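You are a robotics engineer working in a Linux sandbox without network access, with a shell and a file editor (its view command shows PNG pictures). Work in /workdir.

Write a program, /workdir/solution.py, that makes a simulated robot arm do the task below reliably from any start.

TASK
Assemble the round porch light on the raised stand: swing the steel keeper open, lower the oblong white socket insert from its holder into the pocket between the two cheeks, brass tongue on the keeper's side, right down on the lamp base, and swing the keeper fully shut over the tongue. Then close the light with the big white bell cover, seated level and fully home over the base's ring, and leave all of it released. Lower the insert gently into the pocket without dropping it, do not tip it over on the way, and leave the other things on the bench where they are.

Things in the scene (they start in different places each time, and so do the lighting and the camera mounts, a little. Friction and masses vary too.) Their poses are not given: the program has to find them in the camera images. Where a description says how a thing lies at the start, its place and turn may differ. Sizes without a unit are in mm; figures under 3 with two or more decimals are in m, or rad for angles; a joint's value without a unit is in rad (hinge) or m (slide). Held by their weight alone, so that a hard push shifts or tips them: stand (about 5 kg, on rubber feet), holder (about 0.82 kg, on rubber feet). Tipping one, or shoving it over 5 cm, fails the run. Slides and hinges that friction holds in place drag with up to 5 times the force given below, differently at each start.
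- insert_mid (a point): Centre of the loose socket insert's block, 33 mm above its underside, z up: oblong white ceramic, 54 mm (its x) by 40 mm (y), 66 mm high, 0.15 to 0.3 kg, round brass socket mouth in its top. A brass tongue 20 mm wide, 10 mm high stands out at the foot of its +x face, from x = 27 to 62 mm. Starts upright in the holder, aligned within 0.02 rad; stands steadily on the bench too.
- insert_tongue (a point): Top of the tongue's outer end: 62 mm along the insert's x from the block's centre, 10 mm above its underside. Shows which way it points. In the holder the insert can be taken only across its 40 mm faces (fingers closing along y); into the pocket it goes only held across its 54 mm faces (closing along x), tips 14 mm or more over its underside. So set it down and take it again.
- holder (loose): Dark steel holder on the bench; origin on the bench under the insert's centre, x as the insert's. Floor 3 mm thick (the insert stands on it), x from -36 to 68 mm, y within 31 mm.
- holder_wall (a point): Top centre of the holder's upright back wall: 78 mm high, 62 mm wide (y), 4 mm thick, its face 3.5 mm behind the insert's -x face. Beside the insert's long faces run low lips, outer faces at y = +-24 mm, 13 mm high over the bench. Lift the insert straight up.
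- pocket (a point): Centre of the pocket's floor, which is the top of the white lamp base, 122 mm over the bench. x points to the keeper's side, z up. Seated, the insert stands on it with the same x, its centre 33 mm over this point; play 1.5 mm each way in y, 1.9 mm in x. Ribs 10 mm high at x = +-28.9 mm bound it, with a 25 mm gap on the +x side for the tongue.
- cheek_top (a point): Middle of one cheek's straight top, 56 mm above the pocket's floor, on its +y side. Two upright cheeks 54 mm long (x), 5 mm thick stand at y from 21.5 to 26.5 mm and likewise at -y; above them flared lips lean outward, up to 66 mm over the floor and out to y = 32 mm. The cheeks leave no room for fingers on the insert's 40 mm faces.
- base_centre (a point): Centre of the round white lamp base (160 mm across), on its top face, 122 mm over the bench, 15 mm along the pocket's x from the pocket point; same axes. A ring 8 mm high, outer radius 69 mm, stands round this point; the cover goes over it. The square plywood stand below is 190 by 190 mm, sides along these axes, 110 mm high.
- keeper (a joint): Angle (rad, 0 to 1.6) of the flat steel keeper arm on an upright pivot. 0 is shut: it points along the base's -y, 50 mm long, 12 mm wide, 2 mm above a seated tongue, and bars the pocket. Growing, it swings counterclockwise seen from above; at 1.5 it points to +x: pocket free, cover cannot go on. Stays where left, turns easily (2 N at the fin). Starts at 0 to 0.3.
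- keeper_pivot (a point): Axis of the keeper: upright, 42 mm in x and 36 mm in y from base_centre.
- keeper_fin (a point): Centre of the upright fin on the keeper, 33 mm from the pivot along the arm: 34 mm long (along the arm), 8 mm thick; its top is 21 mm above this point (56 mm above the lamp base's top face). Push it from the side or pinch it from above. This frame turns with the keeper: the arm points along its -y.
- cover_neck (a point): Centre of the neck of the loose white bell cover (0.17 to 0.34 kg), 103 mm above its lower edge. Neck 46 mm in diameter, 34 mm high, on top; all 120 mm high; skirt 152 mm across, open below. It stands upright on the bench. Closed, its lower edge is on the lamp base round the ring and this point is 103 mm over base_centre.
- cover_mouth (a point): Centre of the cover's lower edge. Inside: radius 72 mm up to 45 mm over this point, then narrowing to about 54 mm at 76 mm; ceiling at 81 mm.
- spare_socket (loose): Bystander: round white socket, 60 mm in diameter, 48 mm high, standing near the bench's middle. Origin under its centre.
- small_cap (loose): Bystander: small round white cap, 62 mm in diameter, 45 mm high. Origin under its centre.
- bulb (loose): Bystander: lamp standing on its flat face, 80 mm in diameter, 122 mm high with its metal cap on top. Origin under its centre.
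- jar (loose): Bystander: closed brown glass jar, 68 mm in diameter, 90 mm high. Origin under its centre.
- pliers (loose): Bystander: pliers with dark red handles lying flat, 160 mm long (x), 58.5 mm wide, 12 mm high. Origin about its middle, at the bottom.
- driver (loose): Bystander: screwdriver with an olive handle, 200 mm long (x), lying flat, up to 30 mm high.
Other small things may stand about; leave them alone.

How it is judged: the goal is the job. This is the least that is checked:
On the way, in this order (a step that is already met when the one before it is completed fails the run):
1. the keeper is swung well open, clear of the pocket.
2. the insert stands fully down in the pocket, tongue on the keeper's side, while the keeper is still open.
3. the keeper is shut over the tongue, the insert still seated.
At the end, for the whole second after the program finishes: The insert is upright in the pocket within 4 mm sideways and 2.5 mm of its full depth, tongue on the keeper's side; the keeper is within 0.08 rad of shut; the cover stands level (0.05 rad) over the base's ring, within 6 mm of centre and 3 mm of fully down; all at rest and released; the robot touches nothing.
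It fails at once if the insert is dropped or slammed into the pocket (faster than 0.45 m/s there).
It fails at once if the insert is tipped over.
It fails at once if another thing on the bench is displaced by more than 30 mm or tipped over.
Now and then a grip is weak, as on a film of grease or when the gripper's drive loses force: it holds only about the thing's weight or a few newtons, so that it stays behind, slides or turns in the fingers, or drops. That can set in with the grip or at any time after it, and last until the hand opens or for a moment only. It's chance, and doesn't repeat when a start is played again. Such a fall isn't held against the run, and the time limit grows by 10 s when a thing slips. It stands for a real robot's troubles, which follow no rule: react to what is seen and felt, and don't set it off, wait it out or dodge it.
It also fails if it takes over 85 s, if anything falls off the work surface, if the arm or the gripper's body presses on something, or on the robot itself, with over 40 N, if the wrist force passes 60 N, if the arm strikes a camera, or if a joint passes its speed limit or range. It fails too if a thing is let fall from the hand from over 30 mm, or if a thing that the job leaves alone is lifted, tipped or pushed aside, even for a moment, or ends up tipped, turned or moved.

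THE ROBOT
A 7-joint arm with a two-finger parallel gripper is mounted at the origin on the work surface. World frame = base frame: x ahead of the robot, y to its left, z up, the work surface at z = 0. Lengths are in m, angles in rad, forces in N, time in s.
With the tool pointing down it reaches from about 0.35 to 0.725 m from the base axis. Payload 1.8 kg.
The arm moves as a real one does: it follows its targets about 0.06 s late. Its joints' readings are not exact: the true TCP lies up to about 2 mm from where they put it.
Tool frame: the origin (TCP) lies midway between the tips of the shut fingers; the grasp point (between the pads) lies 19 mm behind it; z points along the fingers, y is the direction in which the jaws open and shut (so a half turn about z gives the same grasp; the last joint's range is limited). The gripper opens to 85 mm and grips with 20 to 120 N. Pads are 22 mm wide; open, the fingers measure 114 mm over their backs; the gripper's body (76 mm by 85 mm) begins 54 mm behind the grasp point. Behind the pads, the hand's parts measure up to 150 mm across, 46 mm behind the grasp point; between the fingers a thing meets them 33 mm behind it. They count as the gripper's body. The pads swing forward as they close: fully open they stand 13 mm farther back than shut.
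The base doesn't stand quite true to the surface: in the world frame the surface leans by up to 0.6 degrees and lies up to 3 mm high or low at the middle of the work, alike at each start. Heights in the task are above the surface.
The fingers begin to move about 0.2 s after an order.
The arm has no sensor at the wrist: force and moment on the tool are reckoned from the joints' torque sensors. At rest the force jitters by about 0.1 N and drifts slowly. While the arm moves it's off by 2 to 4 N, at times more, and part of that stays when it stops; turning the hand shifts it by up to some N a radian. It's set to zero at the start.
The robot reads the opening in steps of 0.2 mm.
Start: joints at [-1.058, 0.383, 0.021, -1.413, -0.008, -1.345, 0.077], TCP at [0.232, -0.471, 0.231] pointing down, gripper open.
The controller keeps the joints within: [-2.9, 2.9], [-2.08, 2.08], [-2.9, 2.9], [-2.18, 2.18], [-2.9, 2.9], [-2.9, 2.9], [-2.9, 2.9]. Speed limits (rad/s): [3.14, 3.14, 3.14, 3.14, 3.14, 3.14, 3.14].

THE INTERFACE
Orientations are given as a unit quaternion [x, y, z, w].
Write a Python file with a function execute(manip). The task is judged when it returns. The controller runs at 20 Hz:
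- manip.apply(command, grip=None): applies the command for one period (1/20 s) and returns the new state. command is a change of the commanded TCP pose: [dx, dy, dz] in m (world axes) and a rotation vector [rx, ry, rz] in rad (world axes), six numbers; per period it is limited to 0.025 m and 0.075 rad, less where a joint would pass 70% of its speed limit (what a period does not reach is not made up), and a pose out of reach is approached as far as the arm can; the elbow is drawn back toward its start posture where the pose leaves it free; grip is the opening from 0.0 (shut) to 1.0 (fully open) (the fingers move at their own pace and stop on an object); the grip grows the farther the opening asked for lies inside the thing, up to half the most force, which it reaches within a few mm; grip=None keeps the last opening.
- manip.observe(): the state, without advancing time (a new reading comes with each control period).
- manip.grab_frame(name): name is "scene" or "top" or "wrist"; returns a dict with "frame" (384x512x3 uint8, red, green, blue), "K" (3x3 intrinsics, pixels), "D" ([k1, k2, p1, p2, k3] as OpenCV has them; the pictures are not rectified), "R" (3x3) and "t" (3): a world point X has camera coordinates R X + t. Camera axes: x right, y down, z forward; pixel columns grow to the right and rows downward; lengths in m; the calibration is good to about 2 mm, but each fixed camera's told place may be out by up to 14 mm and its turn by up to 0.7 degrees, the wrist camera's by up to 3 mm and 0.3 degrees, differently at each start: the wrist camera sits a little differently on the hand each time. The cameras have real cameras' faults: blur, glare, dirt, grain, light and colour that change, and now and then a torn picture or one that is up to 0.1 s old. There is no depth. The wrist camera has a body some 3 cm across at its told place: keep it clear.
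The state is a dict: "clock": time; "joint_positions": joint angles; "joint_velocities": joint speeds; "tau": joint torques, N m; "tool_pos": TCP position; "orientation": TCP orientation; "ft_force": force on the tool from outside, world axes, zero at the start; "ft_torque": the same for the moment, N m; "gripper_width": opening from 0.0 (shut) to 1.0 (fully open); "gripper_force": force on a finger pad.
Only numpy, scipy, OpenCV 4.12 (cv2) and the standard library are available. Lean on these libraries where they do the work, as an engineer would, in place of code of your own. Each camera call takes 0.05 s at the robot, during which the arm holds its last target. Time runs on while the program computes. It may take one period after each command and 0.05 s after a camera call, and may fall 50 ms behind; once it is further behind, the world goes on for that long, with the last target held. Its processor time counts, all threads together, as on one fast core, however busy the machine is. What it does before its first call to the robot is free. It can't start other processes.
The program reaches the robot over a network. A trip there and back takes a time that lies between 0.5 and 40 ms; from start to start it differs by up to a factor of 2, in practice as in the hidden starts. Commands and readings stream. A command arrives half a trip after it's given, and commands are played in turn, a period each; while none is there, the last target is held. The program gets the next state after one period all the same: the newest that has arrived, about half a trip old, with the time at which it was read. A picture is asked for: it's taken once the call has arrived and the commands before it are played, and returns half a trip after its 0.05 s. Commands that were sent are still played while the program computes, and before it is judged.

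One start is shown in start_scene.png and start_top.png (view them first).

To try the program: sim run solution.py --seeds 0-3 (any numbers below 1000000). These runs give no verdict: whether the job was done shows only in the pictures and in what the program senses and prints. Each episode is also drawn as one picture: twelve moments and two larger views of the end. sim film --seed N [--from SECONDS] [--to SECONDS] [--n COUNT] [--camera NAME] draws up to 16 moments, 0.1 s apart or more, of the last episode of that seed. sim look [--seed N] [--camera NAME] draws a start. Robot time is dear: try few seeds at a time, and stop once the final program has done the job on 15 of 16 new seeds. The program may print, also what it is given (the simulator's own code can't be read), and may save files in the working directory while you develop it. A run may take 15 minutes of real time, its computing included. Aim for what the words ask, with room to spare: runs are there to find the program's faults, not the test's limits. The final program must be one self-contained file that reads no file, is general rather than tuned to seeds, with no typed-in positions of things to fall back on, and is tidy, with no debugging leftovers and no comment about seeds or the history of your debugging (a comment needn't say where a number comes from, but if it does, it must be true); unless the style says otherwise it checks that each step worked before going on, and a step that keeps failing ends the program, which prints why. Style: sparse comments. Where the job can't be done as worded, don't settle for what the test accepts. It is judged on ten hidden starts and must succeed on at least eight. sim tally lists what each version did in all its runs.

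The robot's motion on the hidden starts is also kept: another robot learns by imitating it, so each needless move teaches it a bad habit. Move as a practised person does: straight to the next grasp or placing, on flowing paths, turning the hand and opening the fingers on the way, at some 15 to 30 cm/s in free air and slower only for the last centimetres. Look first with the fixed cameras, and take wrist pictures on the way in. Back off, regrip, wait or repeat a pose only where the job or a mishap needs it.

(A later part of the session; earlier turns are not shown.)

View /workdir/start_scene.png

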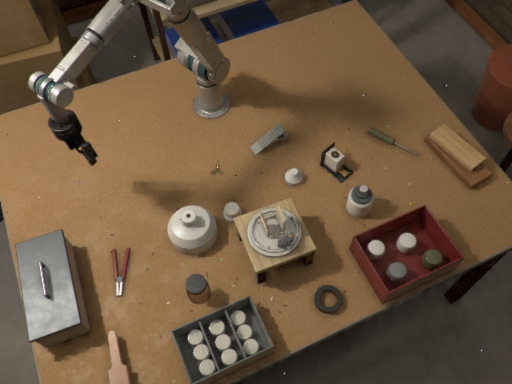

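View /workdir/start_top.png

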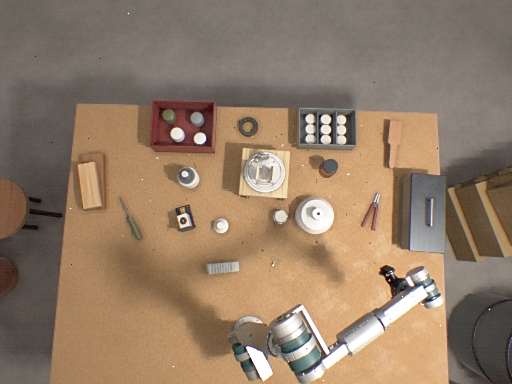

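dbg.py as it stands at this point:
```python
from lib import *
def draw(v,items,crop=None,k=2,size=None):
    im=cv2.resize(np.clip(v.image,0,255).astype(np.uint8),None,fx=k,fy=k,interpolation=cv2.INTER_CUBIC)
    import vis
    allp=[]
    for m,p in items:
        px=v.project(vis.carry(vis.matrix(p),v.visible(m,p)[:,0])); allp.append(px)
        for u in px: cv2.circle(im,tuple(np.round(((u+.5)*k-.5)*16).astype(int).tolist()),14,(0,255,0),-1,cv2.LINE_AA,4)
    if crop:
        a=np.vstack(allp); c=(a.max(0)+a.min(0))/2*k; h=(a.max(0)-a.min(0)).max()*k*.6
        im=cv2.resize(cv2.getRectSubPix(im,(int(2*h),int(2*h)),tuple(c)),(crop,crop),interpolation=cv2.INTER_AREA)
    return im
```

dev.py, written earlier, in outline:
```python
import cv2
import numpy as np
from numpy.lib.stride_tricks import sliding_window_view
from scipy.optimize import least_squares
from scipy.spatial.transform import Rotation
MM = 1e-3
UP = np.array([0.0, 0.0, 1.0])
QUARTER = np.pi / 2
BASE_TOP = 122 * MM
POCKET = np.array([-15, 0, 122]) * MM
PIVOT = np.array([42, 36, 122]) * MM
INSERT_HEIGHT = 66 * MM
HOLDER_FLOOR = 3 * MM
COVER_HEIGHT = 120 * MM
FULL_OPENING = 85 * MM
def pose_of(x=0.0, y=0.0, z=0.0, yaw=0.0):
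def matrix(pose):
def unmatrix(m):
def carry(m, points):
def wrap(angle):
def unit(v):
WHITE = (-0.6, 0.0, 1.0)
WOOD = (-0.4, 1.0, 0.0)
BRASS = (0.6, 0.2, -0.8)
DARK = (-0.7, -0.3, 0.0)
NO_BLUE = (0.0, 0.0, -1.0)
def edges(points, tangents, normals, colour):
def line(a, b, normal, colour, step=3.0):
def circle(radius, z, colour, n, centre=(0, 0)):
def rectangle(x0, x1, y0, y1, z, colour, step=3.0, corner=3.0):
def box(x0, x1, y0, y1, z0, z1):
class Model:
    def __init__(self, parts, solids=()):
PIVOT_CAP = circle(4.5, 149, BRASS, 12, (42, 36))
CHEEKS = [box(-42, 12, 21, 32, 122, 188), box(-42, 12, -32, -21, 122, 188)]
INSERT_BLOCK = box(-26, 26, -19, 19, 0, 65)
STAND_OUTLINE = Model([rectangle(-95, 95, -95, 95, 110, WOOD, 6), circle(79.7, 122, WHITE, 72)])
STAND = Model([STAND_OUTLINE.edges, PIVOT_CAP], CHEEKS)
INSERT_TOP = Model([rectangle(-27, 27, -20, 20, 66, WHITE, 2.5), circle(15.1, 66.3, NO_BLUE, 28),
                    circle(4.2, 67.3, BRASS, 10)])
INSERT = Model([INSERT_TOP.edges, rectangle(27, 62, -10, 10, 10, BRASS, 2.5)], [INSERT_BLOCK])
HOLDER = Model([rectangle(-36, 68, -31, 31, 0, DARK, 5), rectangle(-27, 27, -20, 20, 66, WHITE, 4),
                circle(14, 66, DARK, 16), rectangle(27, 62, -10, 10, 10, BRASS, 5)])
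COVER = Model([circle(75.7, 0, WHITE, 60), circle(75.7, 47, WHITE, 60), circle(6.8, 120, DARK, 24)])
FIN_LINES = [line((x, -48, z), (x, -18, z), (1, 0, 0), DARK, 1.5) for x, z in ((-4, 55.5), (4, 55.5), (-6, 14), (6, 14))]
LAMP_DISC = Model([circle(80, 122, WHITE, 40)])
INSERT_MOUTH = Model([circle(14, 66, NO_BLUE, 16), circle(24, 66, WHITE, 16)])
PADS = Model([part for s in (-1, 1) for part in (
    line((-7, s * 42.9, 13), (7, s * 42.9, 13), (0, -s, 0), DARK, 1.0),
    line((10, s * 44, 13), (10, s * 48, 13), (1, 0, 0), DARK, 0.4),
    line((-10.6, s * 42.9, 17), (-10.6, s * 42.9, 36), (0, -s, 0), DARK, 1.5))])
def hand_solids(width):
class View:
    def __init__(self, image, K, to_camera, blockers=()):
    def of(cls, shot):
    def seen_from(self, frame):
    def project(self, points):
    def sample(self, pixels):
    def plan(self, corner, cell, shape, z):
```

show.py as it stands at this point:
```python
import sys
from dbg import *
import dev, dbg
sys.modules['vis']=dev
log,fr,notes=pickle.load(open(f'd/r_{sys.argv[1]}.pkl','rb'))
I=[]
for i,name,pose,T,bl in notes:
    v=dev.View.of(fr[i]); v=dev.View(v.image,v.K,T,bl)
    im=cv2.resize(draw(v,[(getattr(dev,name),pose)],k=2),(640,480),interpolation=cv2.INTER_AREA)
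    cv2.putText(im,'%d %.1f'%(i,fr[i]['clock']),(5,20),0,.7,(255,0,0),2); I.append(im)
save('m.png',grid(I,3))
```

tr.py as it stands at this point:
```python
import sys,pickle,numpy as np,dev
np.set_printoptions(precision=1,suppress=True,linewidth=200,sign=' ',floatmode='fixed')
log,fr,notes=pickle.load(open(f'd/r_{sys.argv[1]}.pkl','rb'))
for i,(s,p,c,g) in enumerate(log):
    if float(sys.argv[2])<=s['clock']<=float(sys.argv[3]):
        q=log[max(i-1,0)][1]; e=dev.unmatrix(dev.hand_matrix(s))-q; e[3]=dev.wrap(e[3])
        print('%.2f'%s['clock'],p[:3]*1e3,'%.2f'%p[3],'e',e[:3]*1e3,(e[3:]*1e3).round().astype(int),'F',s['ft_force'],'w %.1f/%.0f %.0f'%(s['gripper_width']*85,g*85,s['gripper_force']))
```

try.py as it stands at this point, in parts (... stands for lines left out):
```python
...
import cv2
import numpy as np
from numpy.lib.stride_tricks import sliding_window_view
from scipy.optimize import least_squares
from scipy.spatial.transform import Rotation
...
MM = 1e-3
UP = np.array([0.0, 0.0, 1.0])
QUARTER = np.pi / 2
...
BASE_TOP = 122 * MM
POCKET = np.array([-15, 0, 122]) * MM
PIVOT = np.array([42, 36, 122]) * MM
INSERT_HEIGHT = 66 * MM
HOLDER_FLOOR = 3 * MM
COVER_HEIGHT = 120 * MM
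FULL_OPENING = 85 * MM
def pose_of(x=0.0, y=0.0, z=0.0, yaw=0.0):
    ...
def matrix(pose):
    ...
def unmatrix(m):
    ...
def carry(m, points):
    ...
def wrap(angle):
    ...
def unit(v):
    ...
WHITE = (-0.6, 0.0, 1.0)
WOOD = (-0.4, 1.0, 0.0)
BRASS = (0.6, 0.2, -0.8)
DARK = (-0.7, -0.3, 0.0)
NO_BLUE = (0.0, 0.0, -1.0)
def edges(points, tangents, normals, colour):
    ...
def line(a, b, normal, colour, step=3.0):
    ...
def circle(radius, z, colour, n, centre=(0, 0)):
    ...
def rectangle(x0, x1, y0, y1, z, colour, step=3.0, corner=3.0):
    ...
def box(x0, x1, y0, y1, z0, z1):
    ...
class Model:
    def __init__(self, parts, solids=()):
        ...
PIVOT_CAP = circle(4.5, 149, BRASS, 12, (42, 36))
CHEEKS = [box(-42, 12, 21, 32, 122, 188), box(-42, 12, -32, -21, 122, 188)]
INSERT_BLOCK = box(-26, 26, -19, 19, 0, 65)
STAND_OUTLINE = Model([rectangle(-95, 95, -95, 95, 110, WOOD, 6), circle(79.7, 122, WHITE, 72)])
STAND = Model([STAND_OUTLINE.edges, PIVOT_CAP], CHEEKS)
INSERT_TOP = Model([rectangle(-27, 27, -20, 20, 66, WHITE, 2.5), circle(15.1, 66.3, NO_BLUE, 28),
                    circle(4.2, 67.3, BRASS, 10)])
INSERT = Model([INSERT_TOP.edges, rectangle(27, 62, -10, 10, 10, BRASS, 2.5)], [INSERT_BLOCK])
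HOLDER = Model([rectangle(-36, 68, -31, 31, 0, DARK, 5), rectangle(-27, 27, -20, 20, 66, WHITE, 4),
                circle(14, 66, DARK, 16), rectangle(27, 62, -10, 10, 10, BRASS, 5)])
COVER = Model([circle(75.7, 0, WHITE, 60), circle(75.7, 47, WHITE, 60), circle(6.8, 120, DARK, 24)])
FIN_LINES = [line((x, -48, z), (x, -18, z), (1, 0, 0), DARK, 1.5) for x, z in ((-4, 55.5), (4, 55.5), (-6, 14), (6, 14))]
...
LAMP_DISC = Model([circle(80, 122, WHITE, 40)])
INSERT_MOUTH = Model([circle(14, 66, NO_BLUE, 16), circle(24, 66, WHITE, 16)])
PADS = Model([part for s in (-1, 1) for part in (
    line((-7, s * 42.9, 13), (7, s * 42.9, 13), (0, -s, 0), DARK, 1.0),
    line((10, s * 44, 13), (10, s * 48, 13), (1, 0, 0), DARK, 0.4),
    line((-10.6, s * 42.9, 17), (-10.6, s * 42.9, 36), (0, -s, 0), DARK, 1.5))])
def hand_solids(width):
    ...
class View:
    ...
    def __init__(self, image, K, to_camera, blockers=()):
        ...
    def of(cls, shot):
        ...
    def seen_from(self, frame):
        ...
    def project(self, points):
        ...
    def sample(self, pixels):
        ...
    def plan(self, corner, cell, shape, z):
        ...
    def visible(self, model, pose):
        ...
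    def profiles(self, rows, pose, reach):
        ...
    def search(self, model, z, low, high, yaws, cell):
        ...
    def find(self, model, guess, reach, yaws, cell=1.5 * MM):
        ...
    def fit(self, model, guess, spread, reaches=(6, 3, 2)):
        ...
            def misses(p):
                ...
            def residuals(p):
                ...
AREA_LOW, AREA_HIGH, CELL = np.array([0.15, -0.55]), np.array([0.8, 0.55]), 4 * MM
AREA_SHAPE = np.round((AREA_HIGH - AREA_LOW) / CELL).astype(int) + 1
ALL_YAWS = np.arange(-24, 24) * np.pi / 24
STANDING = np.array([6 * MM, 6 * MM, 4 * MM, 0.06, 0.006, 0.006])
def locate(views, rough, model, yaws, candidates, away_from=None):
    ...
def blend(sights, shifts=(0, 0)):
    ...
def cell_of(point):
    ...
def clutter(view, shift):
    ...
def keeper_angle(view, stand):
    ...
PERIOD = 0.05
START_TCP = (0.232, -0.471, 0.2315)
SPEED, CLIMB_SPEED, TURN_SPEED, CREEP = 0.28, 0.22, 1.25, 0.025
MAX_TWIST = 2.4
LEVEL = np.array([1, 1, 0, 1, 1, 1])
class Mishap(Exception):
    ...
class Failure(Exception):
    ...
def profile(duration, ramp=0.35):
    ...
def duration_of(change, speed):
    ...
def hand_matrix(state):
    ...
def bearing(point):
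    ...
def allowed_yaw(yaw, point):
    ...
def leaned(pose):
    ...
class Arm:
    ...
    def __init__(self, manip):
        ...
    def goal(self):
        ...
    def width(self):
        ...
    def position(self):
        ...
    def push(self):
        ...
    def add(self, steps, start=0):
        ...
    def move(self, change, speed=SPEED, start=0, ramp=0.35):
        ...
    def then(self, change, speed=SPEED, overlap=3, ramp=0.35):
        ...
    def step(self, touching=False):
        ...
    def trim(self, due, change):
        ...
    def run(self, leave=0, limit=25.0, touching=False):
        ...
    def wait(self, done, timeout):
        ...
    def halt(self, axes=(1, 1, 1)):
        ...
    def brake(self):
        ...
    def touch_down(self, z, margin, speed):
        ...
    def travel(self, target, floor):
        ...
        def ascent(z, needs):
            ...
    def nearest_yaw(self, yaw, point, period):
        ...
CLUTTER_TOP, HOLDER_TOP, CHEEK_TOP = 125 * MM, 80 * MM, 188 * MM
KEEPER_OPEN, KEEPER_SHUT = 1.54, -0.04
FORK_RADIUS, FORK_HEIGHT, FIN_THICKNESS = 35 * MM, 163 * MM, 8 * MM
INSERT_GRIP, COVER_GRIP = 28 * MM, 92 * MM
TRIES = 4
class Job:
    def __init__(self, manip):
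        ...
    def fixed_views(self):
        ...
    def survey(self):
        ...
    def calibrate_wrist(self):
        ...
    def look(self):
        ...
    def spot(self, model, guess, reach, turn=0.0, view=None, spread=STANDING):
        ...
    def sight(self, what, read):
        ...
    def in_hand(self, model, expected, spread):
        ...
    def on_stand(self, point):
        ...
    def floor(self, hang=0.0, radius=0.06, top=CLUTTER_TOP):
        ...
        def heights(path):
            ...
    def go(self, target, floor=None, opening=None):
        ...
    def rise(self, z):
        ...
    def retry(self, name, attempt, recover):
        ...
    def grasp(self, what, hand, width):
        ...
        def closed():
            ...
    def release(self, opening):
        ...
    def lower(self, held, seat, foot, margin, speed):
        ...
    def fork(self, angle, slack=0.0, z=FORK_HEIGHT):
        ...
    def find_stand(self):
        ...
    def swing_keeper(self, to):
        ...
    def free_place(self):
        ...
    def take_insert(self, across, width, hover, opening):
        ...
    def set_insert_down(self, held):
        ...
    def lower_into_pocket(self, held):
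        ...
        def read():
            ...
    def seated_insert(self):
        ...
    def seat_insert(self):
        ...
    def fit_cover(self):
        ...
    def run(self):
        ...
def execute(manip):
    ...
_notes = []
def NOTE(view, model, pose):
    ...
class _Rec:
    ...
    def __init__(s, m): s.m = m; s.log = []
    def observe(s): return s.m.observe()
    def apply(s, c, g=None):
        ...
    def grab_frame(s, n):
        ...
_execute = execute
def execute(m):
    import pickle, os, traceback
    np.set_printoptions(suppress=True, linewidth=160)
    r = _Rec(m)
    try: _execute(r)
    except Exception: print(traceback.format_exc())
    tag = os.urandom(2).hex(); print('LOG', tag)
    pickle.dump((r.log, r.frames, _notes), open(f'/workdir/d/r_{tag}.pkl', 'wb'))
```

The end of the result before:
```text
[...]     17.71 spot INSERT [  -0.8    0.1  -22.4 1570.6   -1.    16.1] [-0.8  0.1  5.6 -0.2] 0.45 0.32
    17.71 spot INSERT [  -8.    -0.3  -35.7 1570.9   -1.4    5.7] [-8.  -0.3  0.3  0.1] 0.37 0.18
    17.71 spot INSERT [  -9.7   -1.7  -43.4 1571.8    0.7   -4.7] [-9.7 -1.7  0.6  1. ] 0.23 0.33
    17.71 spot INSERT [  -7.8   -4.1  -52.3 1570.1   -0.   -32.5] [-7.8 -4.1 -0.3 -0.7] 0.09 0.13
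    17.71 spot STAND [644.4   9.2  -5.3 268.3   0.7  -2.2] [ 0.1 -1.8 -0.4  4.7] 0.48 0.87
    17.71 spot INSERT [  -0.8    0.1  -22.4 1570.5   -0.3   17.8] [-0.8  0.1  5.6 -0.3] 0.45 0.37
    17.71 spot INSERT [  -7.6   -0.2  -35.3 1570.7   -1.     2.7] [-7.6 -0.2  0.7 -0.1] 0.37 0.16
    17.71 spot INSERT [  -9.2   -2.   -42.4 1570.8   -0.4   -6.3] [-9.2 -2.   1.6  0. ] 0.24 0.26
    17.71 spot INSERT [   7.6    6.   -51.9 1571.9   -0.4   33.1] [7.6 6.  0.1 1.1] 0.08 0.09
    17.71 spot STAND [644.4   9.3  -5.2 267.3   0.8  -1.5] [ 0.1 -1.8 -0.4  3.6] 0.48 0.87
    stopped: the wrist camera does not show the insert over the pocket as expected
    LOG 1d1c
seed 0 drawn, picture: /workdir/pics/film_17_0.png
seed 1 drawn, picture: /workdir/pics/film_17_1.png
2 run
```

```bash
cd /workdir; cat > show.py <<'E'
import sys
from dbg import *
import dev, dbg
sys.modules['vis']=dev
I=[]
for a in sys.argv[1:]:
  tag,_,sel=a.partition(':')
  log,fr,notes=pickle.load(open(f'd/r_{tag}.pkl','rb'))
  for n,(i,name,pose,T,bl) in enumerate(notes):
    if sel and str(n) not in sel.split(',') and str(n-len(notes)) not in sel.split(','): continue
    v=dev.View.of(fr[i]); v=dev.View(v.image,v.K,T,bl)
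    im=cv2.resize(draw(v,[(getattr(dev,name),pose)],k=2),(640,480),interpolation=cv2.INTER_AREA)
    cv2.putText(im,'%s n%d f%d %.1f'%(tag,n,i,fr[i]['clock']),(5,20),0,.7,(255,0,0),2); I.append(im)
save('m.png',grid(I,3))
E
python3 show.py a3b6:0,1,3,4 1d1c:0,1,2,3,4; python3 tr.py a3b6 12.9 14.4;  python3 tr.py a3b6 3 6.5
```

View /workdir/m.png

```text
12.93 [ 626.0  130.0   60.1] -1.55 e [-0.8  0.5  1.0] [ 5  1  1] F [ 3.0 -1.4 -1.1] w 85.0/85 0
12.97 [ 626.0  130.0   60.1] -1.61 e [-0.8  0.5  1.0] [ 5  1  1] F [ 3.8 -1.7 -0.8] w 85.0/85 0
13.03 [ 626.0  130.0   60.1] -1.67 e [-0.8  0.6  1.0] [ 5  1  1] F [ 2.1 -1.8 -0.5] w 85.0/85 0
13.07 [ 626.0  130.0   60.1] -1.73 e [-0.8  0.5  1.0] [ 5  1  1] F [ 3.9 -0.8  0.0] w 85.0/85 0
13.12 [ 626.0  130.0   60.1] -1.79 e [-0.8  0.6  0.9] [ 5  1  1] F [ 2.9 -2.4 -0.3] w 85.0/85 0
13.18 [ 626.0  130.0   60.1] -1.83 e [-0.8  0.6  0.9] [ 5  1  1] F [ 3.3 -1.7 -0.4] w 85.0/85 0
13.22 [ 626.0  130.0   60.1] -1.85 e [-0.8  0.8  0.9] [ 3  1  1] F [ 4.2 -3.5 -1.1] w 85.0/85 0
13.28 [ 626.0  130.0   60.1] -1.86 e [-0.9  1.1  0.9] [ 0  1  1] F [ 3.8 -4.5 -1.5] w 85.0/85 0
13.32 [ 626.0  130.0   60.1] -1.87 e [-1.0  1.5  0.9] [-5  2  0] F [ 2.5 -3.4 -0.1] w 85.0/85 0
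13.43 [ 626.1  129.9   59.8] -1.87 e [-1.0  1.9  0.6] [-7  0  1] F [ 1.9 -2.0 -0.3] w 85.0/85 0
13.48 [ 626.3  129.7   58.5] -1.87 e [-0.9  2.0  0.7] [-5 -1  1] F [ 2.2 -2.4 -0.2] w 85.0/85 0
13.53 [ 626.6  129.4   55.5] -1.87 e [-1.1  3.2  1.3] [-5  2 -1] F [ 3.0 -0.8 -0.2] w 85.0/85 0
13.58 [ 627.0  128.9   50.5] -1.86 e [-0.7  2.6  2.6] [-4 -1 -1] F [ 4.8 -3.6  0.1] w 85.0/85 0
13.63 [ 627.3  128.6   43.9] -1.86 e [ 0.9  1.8  3.8] [-5  0  3] F [ 3.9 -4.9 -0.7] w 85.0/85 0
13.68 [ 627.5  128.4   36.8] -1.86 e [ 2.6  1.2  4.0] [-5  2  7] F [ 4.2 -3.0  0.4] w 85.0/85 0
13.73 [ 627.6  128.3   30.8] -1.86 e [ 2.1  0.6  3.3] [-7  2  4] F [ 5.3 -2.8 -0.6] w 85.0/85 0
13.78 [ 627.6  128.3   26.5] -1.86 e [ 1.3 -0.5  2.0] [-7  1  1] F [ 4.2 -1.9 -0.7] w 85.0/85 0
13.83 [ 627.6  128.3   24.2] -1.86 e [ 0.8 -1.7  0.8] [-7  0 -1] F [ 3.3 -3.1 -1.3] w 85.0/44 0
13.88 [ 627.6  128.3   23.3] -1.86 e [ 0.8 -3.0  0.0] [-9 -1 -1] F [ 3.9 -0.6 -0.6] w 85.0/44 0
13.93 [ 627.6  128.3   23.1] -1.86 e [ 0.9 -3.9 -0.2] [-7 -3  1] F [ 3.1 -4.0 -1.1] w 85.0/44 0
13.98 [ 627.6  128.3   23.1] -1.86 e [ 0.8 -2.4 -0.6] [-8 -1 -1] F [ 3.4 -1.7  0.6] w 85.0/44 0
14.03 [ 627.6  128.3   23.1] -1.86 e [ 0.4 -1.5 -1.5] [-6 -1 -1] F [ 4.2 -1.6 -1.1] w 80.5/44 0
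14.08 [ 627.6  128.3   23.1] -1.86 e [-0.1 -0.7 -2.1] [-5 -1 -2] F [ 3.8 -2.1 -0.3] w 73.9/44 0
14.13 [ 627.6  128.3   23.1] -1.86 e [-0.4 -0.2 -2.6] [-3 -2 -3] F [ 3.8 -2.3 -0.8] w 67.1/44 0
14.18 [ 627.6  128.3   23.1] -1.86 e [-0.8  0.5 -3.2] [-3 -2 -4] F [ 4.3 -3.0 -0.1] w 60.1/44 0
14.23 [ 627.6  128.3   23.1] -1.86 e [-0.4  0.2 -2.6] [ 0 -5 -2] F [ 0.2 -2.7  3.6] w 53.2/44 65
14.28 [ 627.6  128.3   23.5] -1.86 e [-0.3  1.0 -2.1] [ 0 -3 -2] F [ 5.1 -3.3 -2.4] w 53.2/44 64
14.33 [ 627.6  128.3   25.3] -1.86 e [-0.8  1.6 -2.7] [ 0 -2 -3] F [ 4.7 -3.4 -3.5] w 53.2/44 64
14.38 [ 627.6  128.3   29.4] -1.86 e [-1.3  2.0 -3.4] [-1  0 -4] F [ 4.4 -3.5 -3.0] w 53.2/44 64
3.10 [659.5 -84.4 229.9] -1.75 e [ 0.0  0.9  0.3] [-12   1   0] F [ 5.6 -1.5 -1.5] w 27.9/28 0
3.15 [659.7 -84.4 229.4] -1.75 e [ 0.0  0.8  0.4] [-11   2   0] F [ 5.3 -2.2 -1.9] w 27.9/28 0
3.20 [659.9 -84.4 228.1] -1.74 e [-0.1  0.5  0.6] [-11   1   0] F [ 4.6 -2.3 -1.1] w 27.9/28 0
3.25 [660.5 -84.4 225.7] -1.73 e [-0.3  0.6  1.4] [-11   1  -1] F [ 4.3 -2.2  0.1] w 27.9/28 0
3.30 [661.3 -84.5 221.9] -1.71 e [-0.2  0.3  2.7] [-11   0   0] F [ 2.9 -1.5 -0.9] w 27.9/28 0
3.35 [662.4 -84.5 217.0] -1.69 e [ 0.1 -0.2  3.7] [-12  -2   2] F [ 3.0 -3.0  0.4] w 27.9/28 0
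3.40 [663.7 -84.6 211.4] -1.67 e [ 0.1  0.6  3.7] [-14   0   2] F [ 1.9 -1.1 -0.0] w 27.9/28 0
3.45 [664.9 -84.6 205.9] -1.64 e [ 0.0  0.9  3.6] [-14   0   1] F [ 2.5 -1.1  0.9] w 27.9/28 0
3.50 [665.9 -84.7 200.9] -1.62 e [ 0.0  1.1  3.5] [-14   0   0] F [ 3.0 -0.5 -0.7] w 27.9/28 0
3.55 [666.8 -84.7 196.3] -1.61 e [ 0.0  1.0  3.1] [-13   0   0] F [ 2.1 -0.9 -1.5] w 27.9/28 0
3.60 [667.3 -84.7 191.8] -1.60 e [ 0.2  0.8  2.9] [-12   0   1] F [ 2.4 -2.4 -1.9] w 27.9/28 0
3.65 [667.6 -84.7 186.8] -1.59 e [ 0.7  0.7  2.7] [-10   0   2] F [ 2.5 -0.4 -0.9] w 27.9/28 0
3.70 [667.7 -84.7 181.3] -1.59 e [ 1.1  0.7  2.6] [-8 -1  3] F [ 3.0 -1.1 -0.7] w 27.9/28 0
3.75 [667.8 -84.6 175.5] -1.59 e [ 1.4  0.9  2.4] [-6  0  4] F [ 2.3 -0.4 -1.8] w 27.9/28 0
3.80 [667.9 -84.5 169.9] -1.59 e [ 1.4  1.1  2.3] [-5  0  3] F [ 2.6 -1.8 -0.1] w 27.9/28 0
3.85 [667.9 -84.5 165.0] -1.59 e [ 1.2  1.1  1.9] [-5  1  2] F [ 1.9 -1.8  0.2] w 27.9/28 0
3.90 [667.9 -84.5 161.5] -1.59 e [ 0.7  0.7  1.4] [-6  1  1] F [ 2.7 -0.9 -1.3] w 27.9/20 0
3.95 [668.1 -84.5 159.5] -1.59 e [ 0.3 -0.3  0.8] [-6  0  0] F [ 1.8 -1.2 -1.1] w 27.9/20 0
4.00 [668.6 -84.5 158.7] -1.58 e [ 0.1 -0.9  0.4] [-7  0  0] F [ 1.8  0.0 -0.7] w 27.9/20 0
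4.05 [669.7 -84.4 158.5] -1.55 e [-0.2 -1.4  0.1] [-9  0  0] F [ 2.4  0.3 -0.9] w 27.9/20 0
4.10 [671.6 -84.3 158.5] -1.51 e [-1.5 -2.0 -0.8] [-12  -2  -3] F [ 2.4 -1.5 -0.9] w 23.2/20 0
4.15 [674.2 -84.0 158.5] -1.46 e [-3.6 -1.6 -1.9] [-17  -1  -9] F [ 2.1  0.6 -0.9] w 20.0/20 0
4.20 [677.1 -83.5 158.6] -1.40 e [-4.3 -1.1 -2.3] [-23   0 -10] F [ 2.0 -0.1 -0.3] w 20.0/20 0
4.25 [680.1 -82.7 158.6] -1.34 e [-5.7 -1.3 -2.4] [-26   0 -14] F [-1.5 -0.8  0.6] w 20.0/20 2
4.30 [683.0 -81.6 158.6] -1.28 e [-5.9 -1.9 -2.5] [-28   1 -14] F [-1.3 -0.2 -1.6] w 20.0/20 2
4.35 [685.8 -80.4 158.7] -1.21 e [-6.0 -2.6 -2.5] [-30   3 -14] F [-2.9 -1.0 -0.8] w 20.0/20 2
4.40 [688.3 -79.0 158.7] -1.15 e [-6.0 -3.2 -2.6] [-33   5 -12] F [-3.0  0.8  1.3] w 20.0/20 2
4.45 [690.1 -77.7 158.7] -1.09 e [-6.7 -3.9 -2.5] [-32   6 -17] F [-3.7 -0.3 -0.5] w 20.0/20 2
4.50 [691.8 -76.3 158.8] -1.03 e [-5.9 -4.1 -2.5] [-32   6 -16] F [-4.0 -0.8 -0.4] w 20.0/20 2
4.55 [693.5 -74.8 158.8] -0.96 e [-5.2 -4.4 -2.4] [-33   7 -14] F [-4.4  0.8 -1.5] w 20.0/20 2
4.60 [695.0 -73.2 158.8] -0.90 e [-5.0 -4.9 -2.5] [-35   9 -13] F [-5.6  1.0  0.6] w 20.0/20 2
4.65 [696.4 -71.5 158.8] -0.84 e [-4.7 -5.3 -2.7] [-35   8 -13] F [-5.7  0.4  1.0] w 20.0/20 2
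4.70 [697.8 -69.7 158.9] -0.78 e [-4.4 -6.1 -3.1] [-35   8 -13] F [-5.9  1.0  3.0] w 20.0/20 1
4.75 [699.0 -67.8 158.9] -0.71 e [-4.6 -7.3 -3.7] [-37   8 -14] F [-6.0 -0.3  0.5] w 20.0/20 1
4.80 [700.1 -65.9 158.9] -0.65 e [-5.1 -9.7 -4.3] [-38   7 -18] F [-7.7  0.3 -0.1] w 20.0/20 1
4.85 [701.0 -63.9 159.0] -0.59 e [ -5.2 -11.4  -4.6] [-40   7 -19] F [-7.3 -1.5 -0.5] w 20.0/20 1
4.90 [701.9 -61.8 159.0] -0.53 e [ -5.1 -12.2  -4.7] [-40   7 -20] F [-7.6 -1.0 -0.5] w 20.0/20 1
4.95 [702.5 -59.8 159.0] -0.47 e [ -4.9 -13.0  -4.8] [-40   7 -21] F [-7.4 -1.8 -1.3] w 20.0/20 1
5.00 [703.1 -58.0 159.0] -0.41 e [ -4.7 -13.9  -4.8] [-41   7 -21] F [-8.4 -2.1 -1.5] w 20.0/20 1
5.05 [703.4 -56.5 159.0] -0.37 e [ -4.5 -14.7  -4.8] [-40   7 -22] F [-7.1 -2.6 -1.0] w 20.0/20 1
5.10 [703.5 -55.6 159.1] -0.34 e [ -4.3 -15.3  -4.9] [-38   7 -23] F [-8.7 -2.8 -1.2] w 20.0/20 1
5.15 [703.6 -55.2 159.1] -0.33 e [ -4.1 -15.6  -4.9] [-35   7 -23] F [-8.6 -3.5 -1.0] w 20.0/20 1
5.20 [703.6 -55.1 159.1] -0.33 e [ -4.3 -16.0  -4.9] [-31   8 -23] F [-9.3 -3.9 -0.5] w 20.0/20 1
5.25 [703.6 -55.1 159.1] -0.33 e [ -3.9 -15.6  -4.9] [-25   6 -23] F [-8.5 -4.4 -1.9] w 20.0/20 1
5.30 [703.6 -55.1 159.1] -0.33 e [ -3.2 -14.8  -4.7] [-20   4 -24] F [-6.5 -3.3 -4.2] w 20.0/20 2
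5.35 [703.6 -55.1 159.1] -0.33 e [ -2.7 -14.0  -4.6] [-17   2 -24] F [-6.3 -4.0 -4.7] w 20.0/20 2
5.40 [703.6 -55.1 159.1] -0.33 e [ -2.4 -13.3  -4.4] [-15   1 -24] F [-5.3 -5.3 -5.2] w 20.0/20 2
5.45 [703.6 -55.1 159.1] -0.33 e [ -1.7 -12.2  -4.1] [-13  -1 -21] F [-5.5 -6.5 -4.5] w 20.0/20 2
5.50 [703.6 -55.1 159.1] -0.33 e [ -0.6 -10.0  -3.6] [-12  -4 -16] F [-4.2 -5.6 -5.4] w 20.0/20 2
5.55 [703.6 -55.1 159.1] -0.33 e [-0.4 -8.2 -2.8] [-11  -4 -14] F [-4.8 -4.6 -3.7] w 20.0/20 2
5.60 [703.6 -55.1 159.1] -0.33 e [-0.2 -6.4 -2.2] [-10  -3 -10] F [-6.2 -4.3 -3.3] w 20.0/20 2
5.65 [703.6 -55.1 159.1] -0.33 e [ 0.1 -4.7 -1.7] [-10  -4  -7] F [-5.9 -5.1 -3.8] w 20.0/20 2
5.70 [703.6 -55.1 159.1] -0.33 e [ 0.2 -3.4 -1.3] [-9 -3 -5] F [-4.9 -5.8 -4.6] w 20.0/20 2
5.75 [703.6 -55.1 159.1] -0.33 e [ 0.2 -2.4 -0.9] [-8 -3 -4] F [-4.3 -5.0 -3.2] w 20.0/20 2
5.80 [703.6 -55.1 159.1] -0.33 e [ 0.2 -1.7 -0.6] [-7 -3 -3] F [-5.2 -4.3 -4.2] w 20.0/20 2
5.85 [703.6 -55.1 159.4] -0.33 e [ 0.2 -1.2 -0.3] [-7 -2 -2] F [-4.8 -3.8 -4.4] w 20.0/25 2
5.90 [703.5 -55.4 161.0] -0.33 e [-0.0 -0.6 -0.3] [-7 -1 -1] F [-5.1 -5.2 -4.2] w 20.0/25 2
5.95 [703.3 -55.9 164.7] -0.33 e [-0.5  0.3 -0.9] [-7  1  0] F [-4.6 -5.0 -5.2] w 20.0/25 2
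6.00 [703.0 -56.9 170.8] -0.33 e [-1.9  1.4 -2.1] [-7  7  1] F [-4.8 -2.9 -5.7] w 20.0/25 1
6.05 [702.5 -58.1 178.6] -0.33 e [-2.5  5.1 -3.2] [-7 12 10] F [-6.9 -2.3 -5.1] w 24.3/25 2
6.10 [702.0 -59.3 186.4] -0.33 e [-2.3  6.9 -3.9] [-6 13 12] F [-7.2 -1.6 -3.9] w 24.9/25 1
6.15 [701.7 -60.2 192.5] -0.33 e [-1.4 10.2 -3.0] [-6 13 23] F [-5.1  0.7  0.1] w 24.9/25 0
6.20 [701.5 -60.8 196.1] -0.33 e [-0.4 12.3 -1.1] [-1  9 24] F [-5.0 -1.6  0.1] w 24.9/25 0
6.25 [701.4 -61.0 197.6] -0.33 e [  0.4  15.4   0.3] [  2   8  29] F [-6.6  0.3  0.3] w 24.9/25 0
6.37 [701.3 -61.0 198.0] -0.33 e [  0.4  15.1   1.2] [  6   6  21] F [-5.2  0.1 -0.4] w 24.9/25 0
6.42 [700.9 -60.3 198.0] -0.33 e [  0.0  13.2   0.6] [  4   6  18] F [-8.0 -0.1 -1.5] w 24.9/25 0
6.47 [700.0 -58.6 198.0] -0.33 e [ 0.2  8.0  1.2] [ 1  2  9] F [-7.3 -0.7 -0.2] w 24.9/25 0
```

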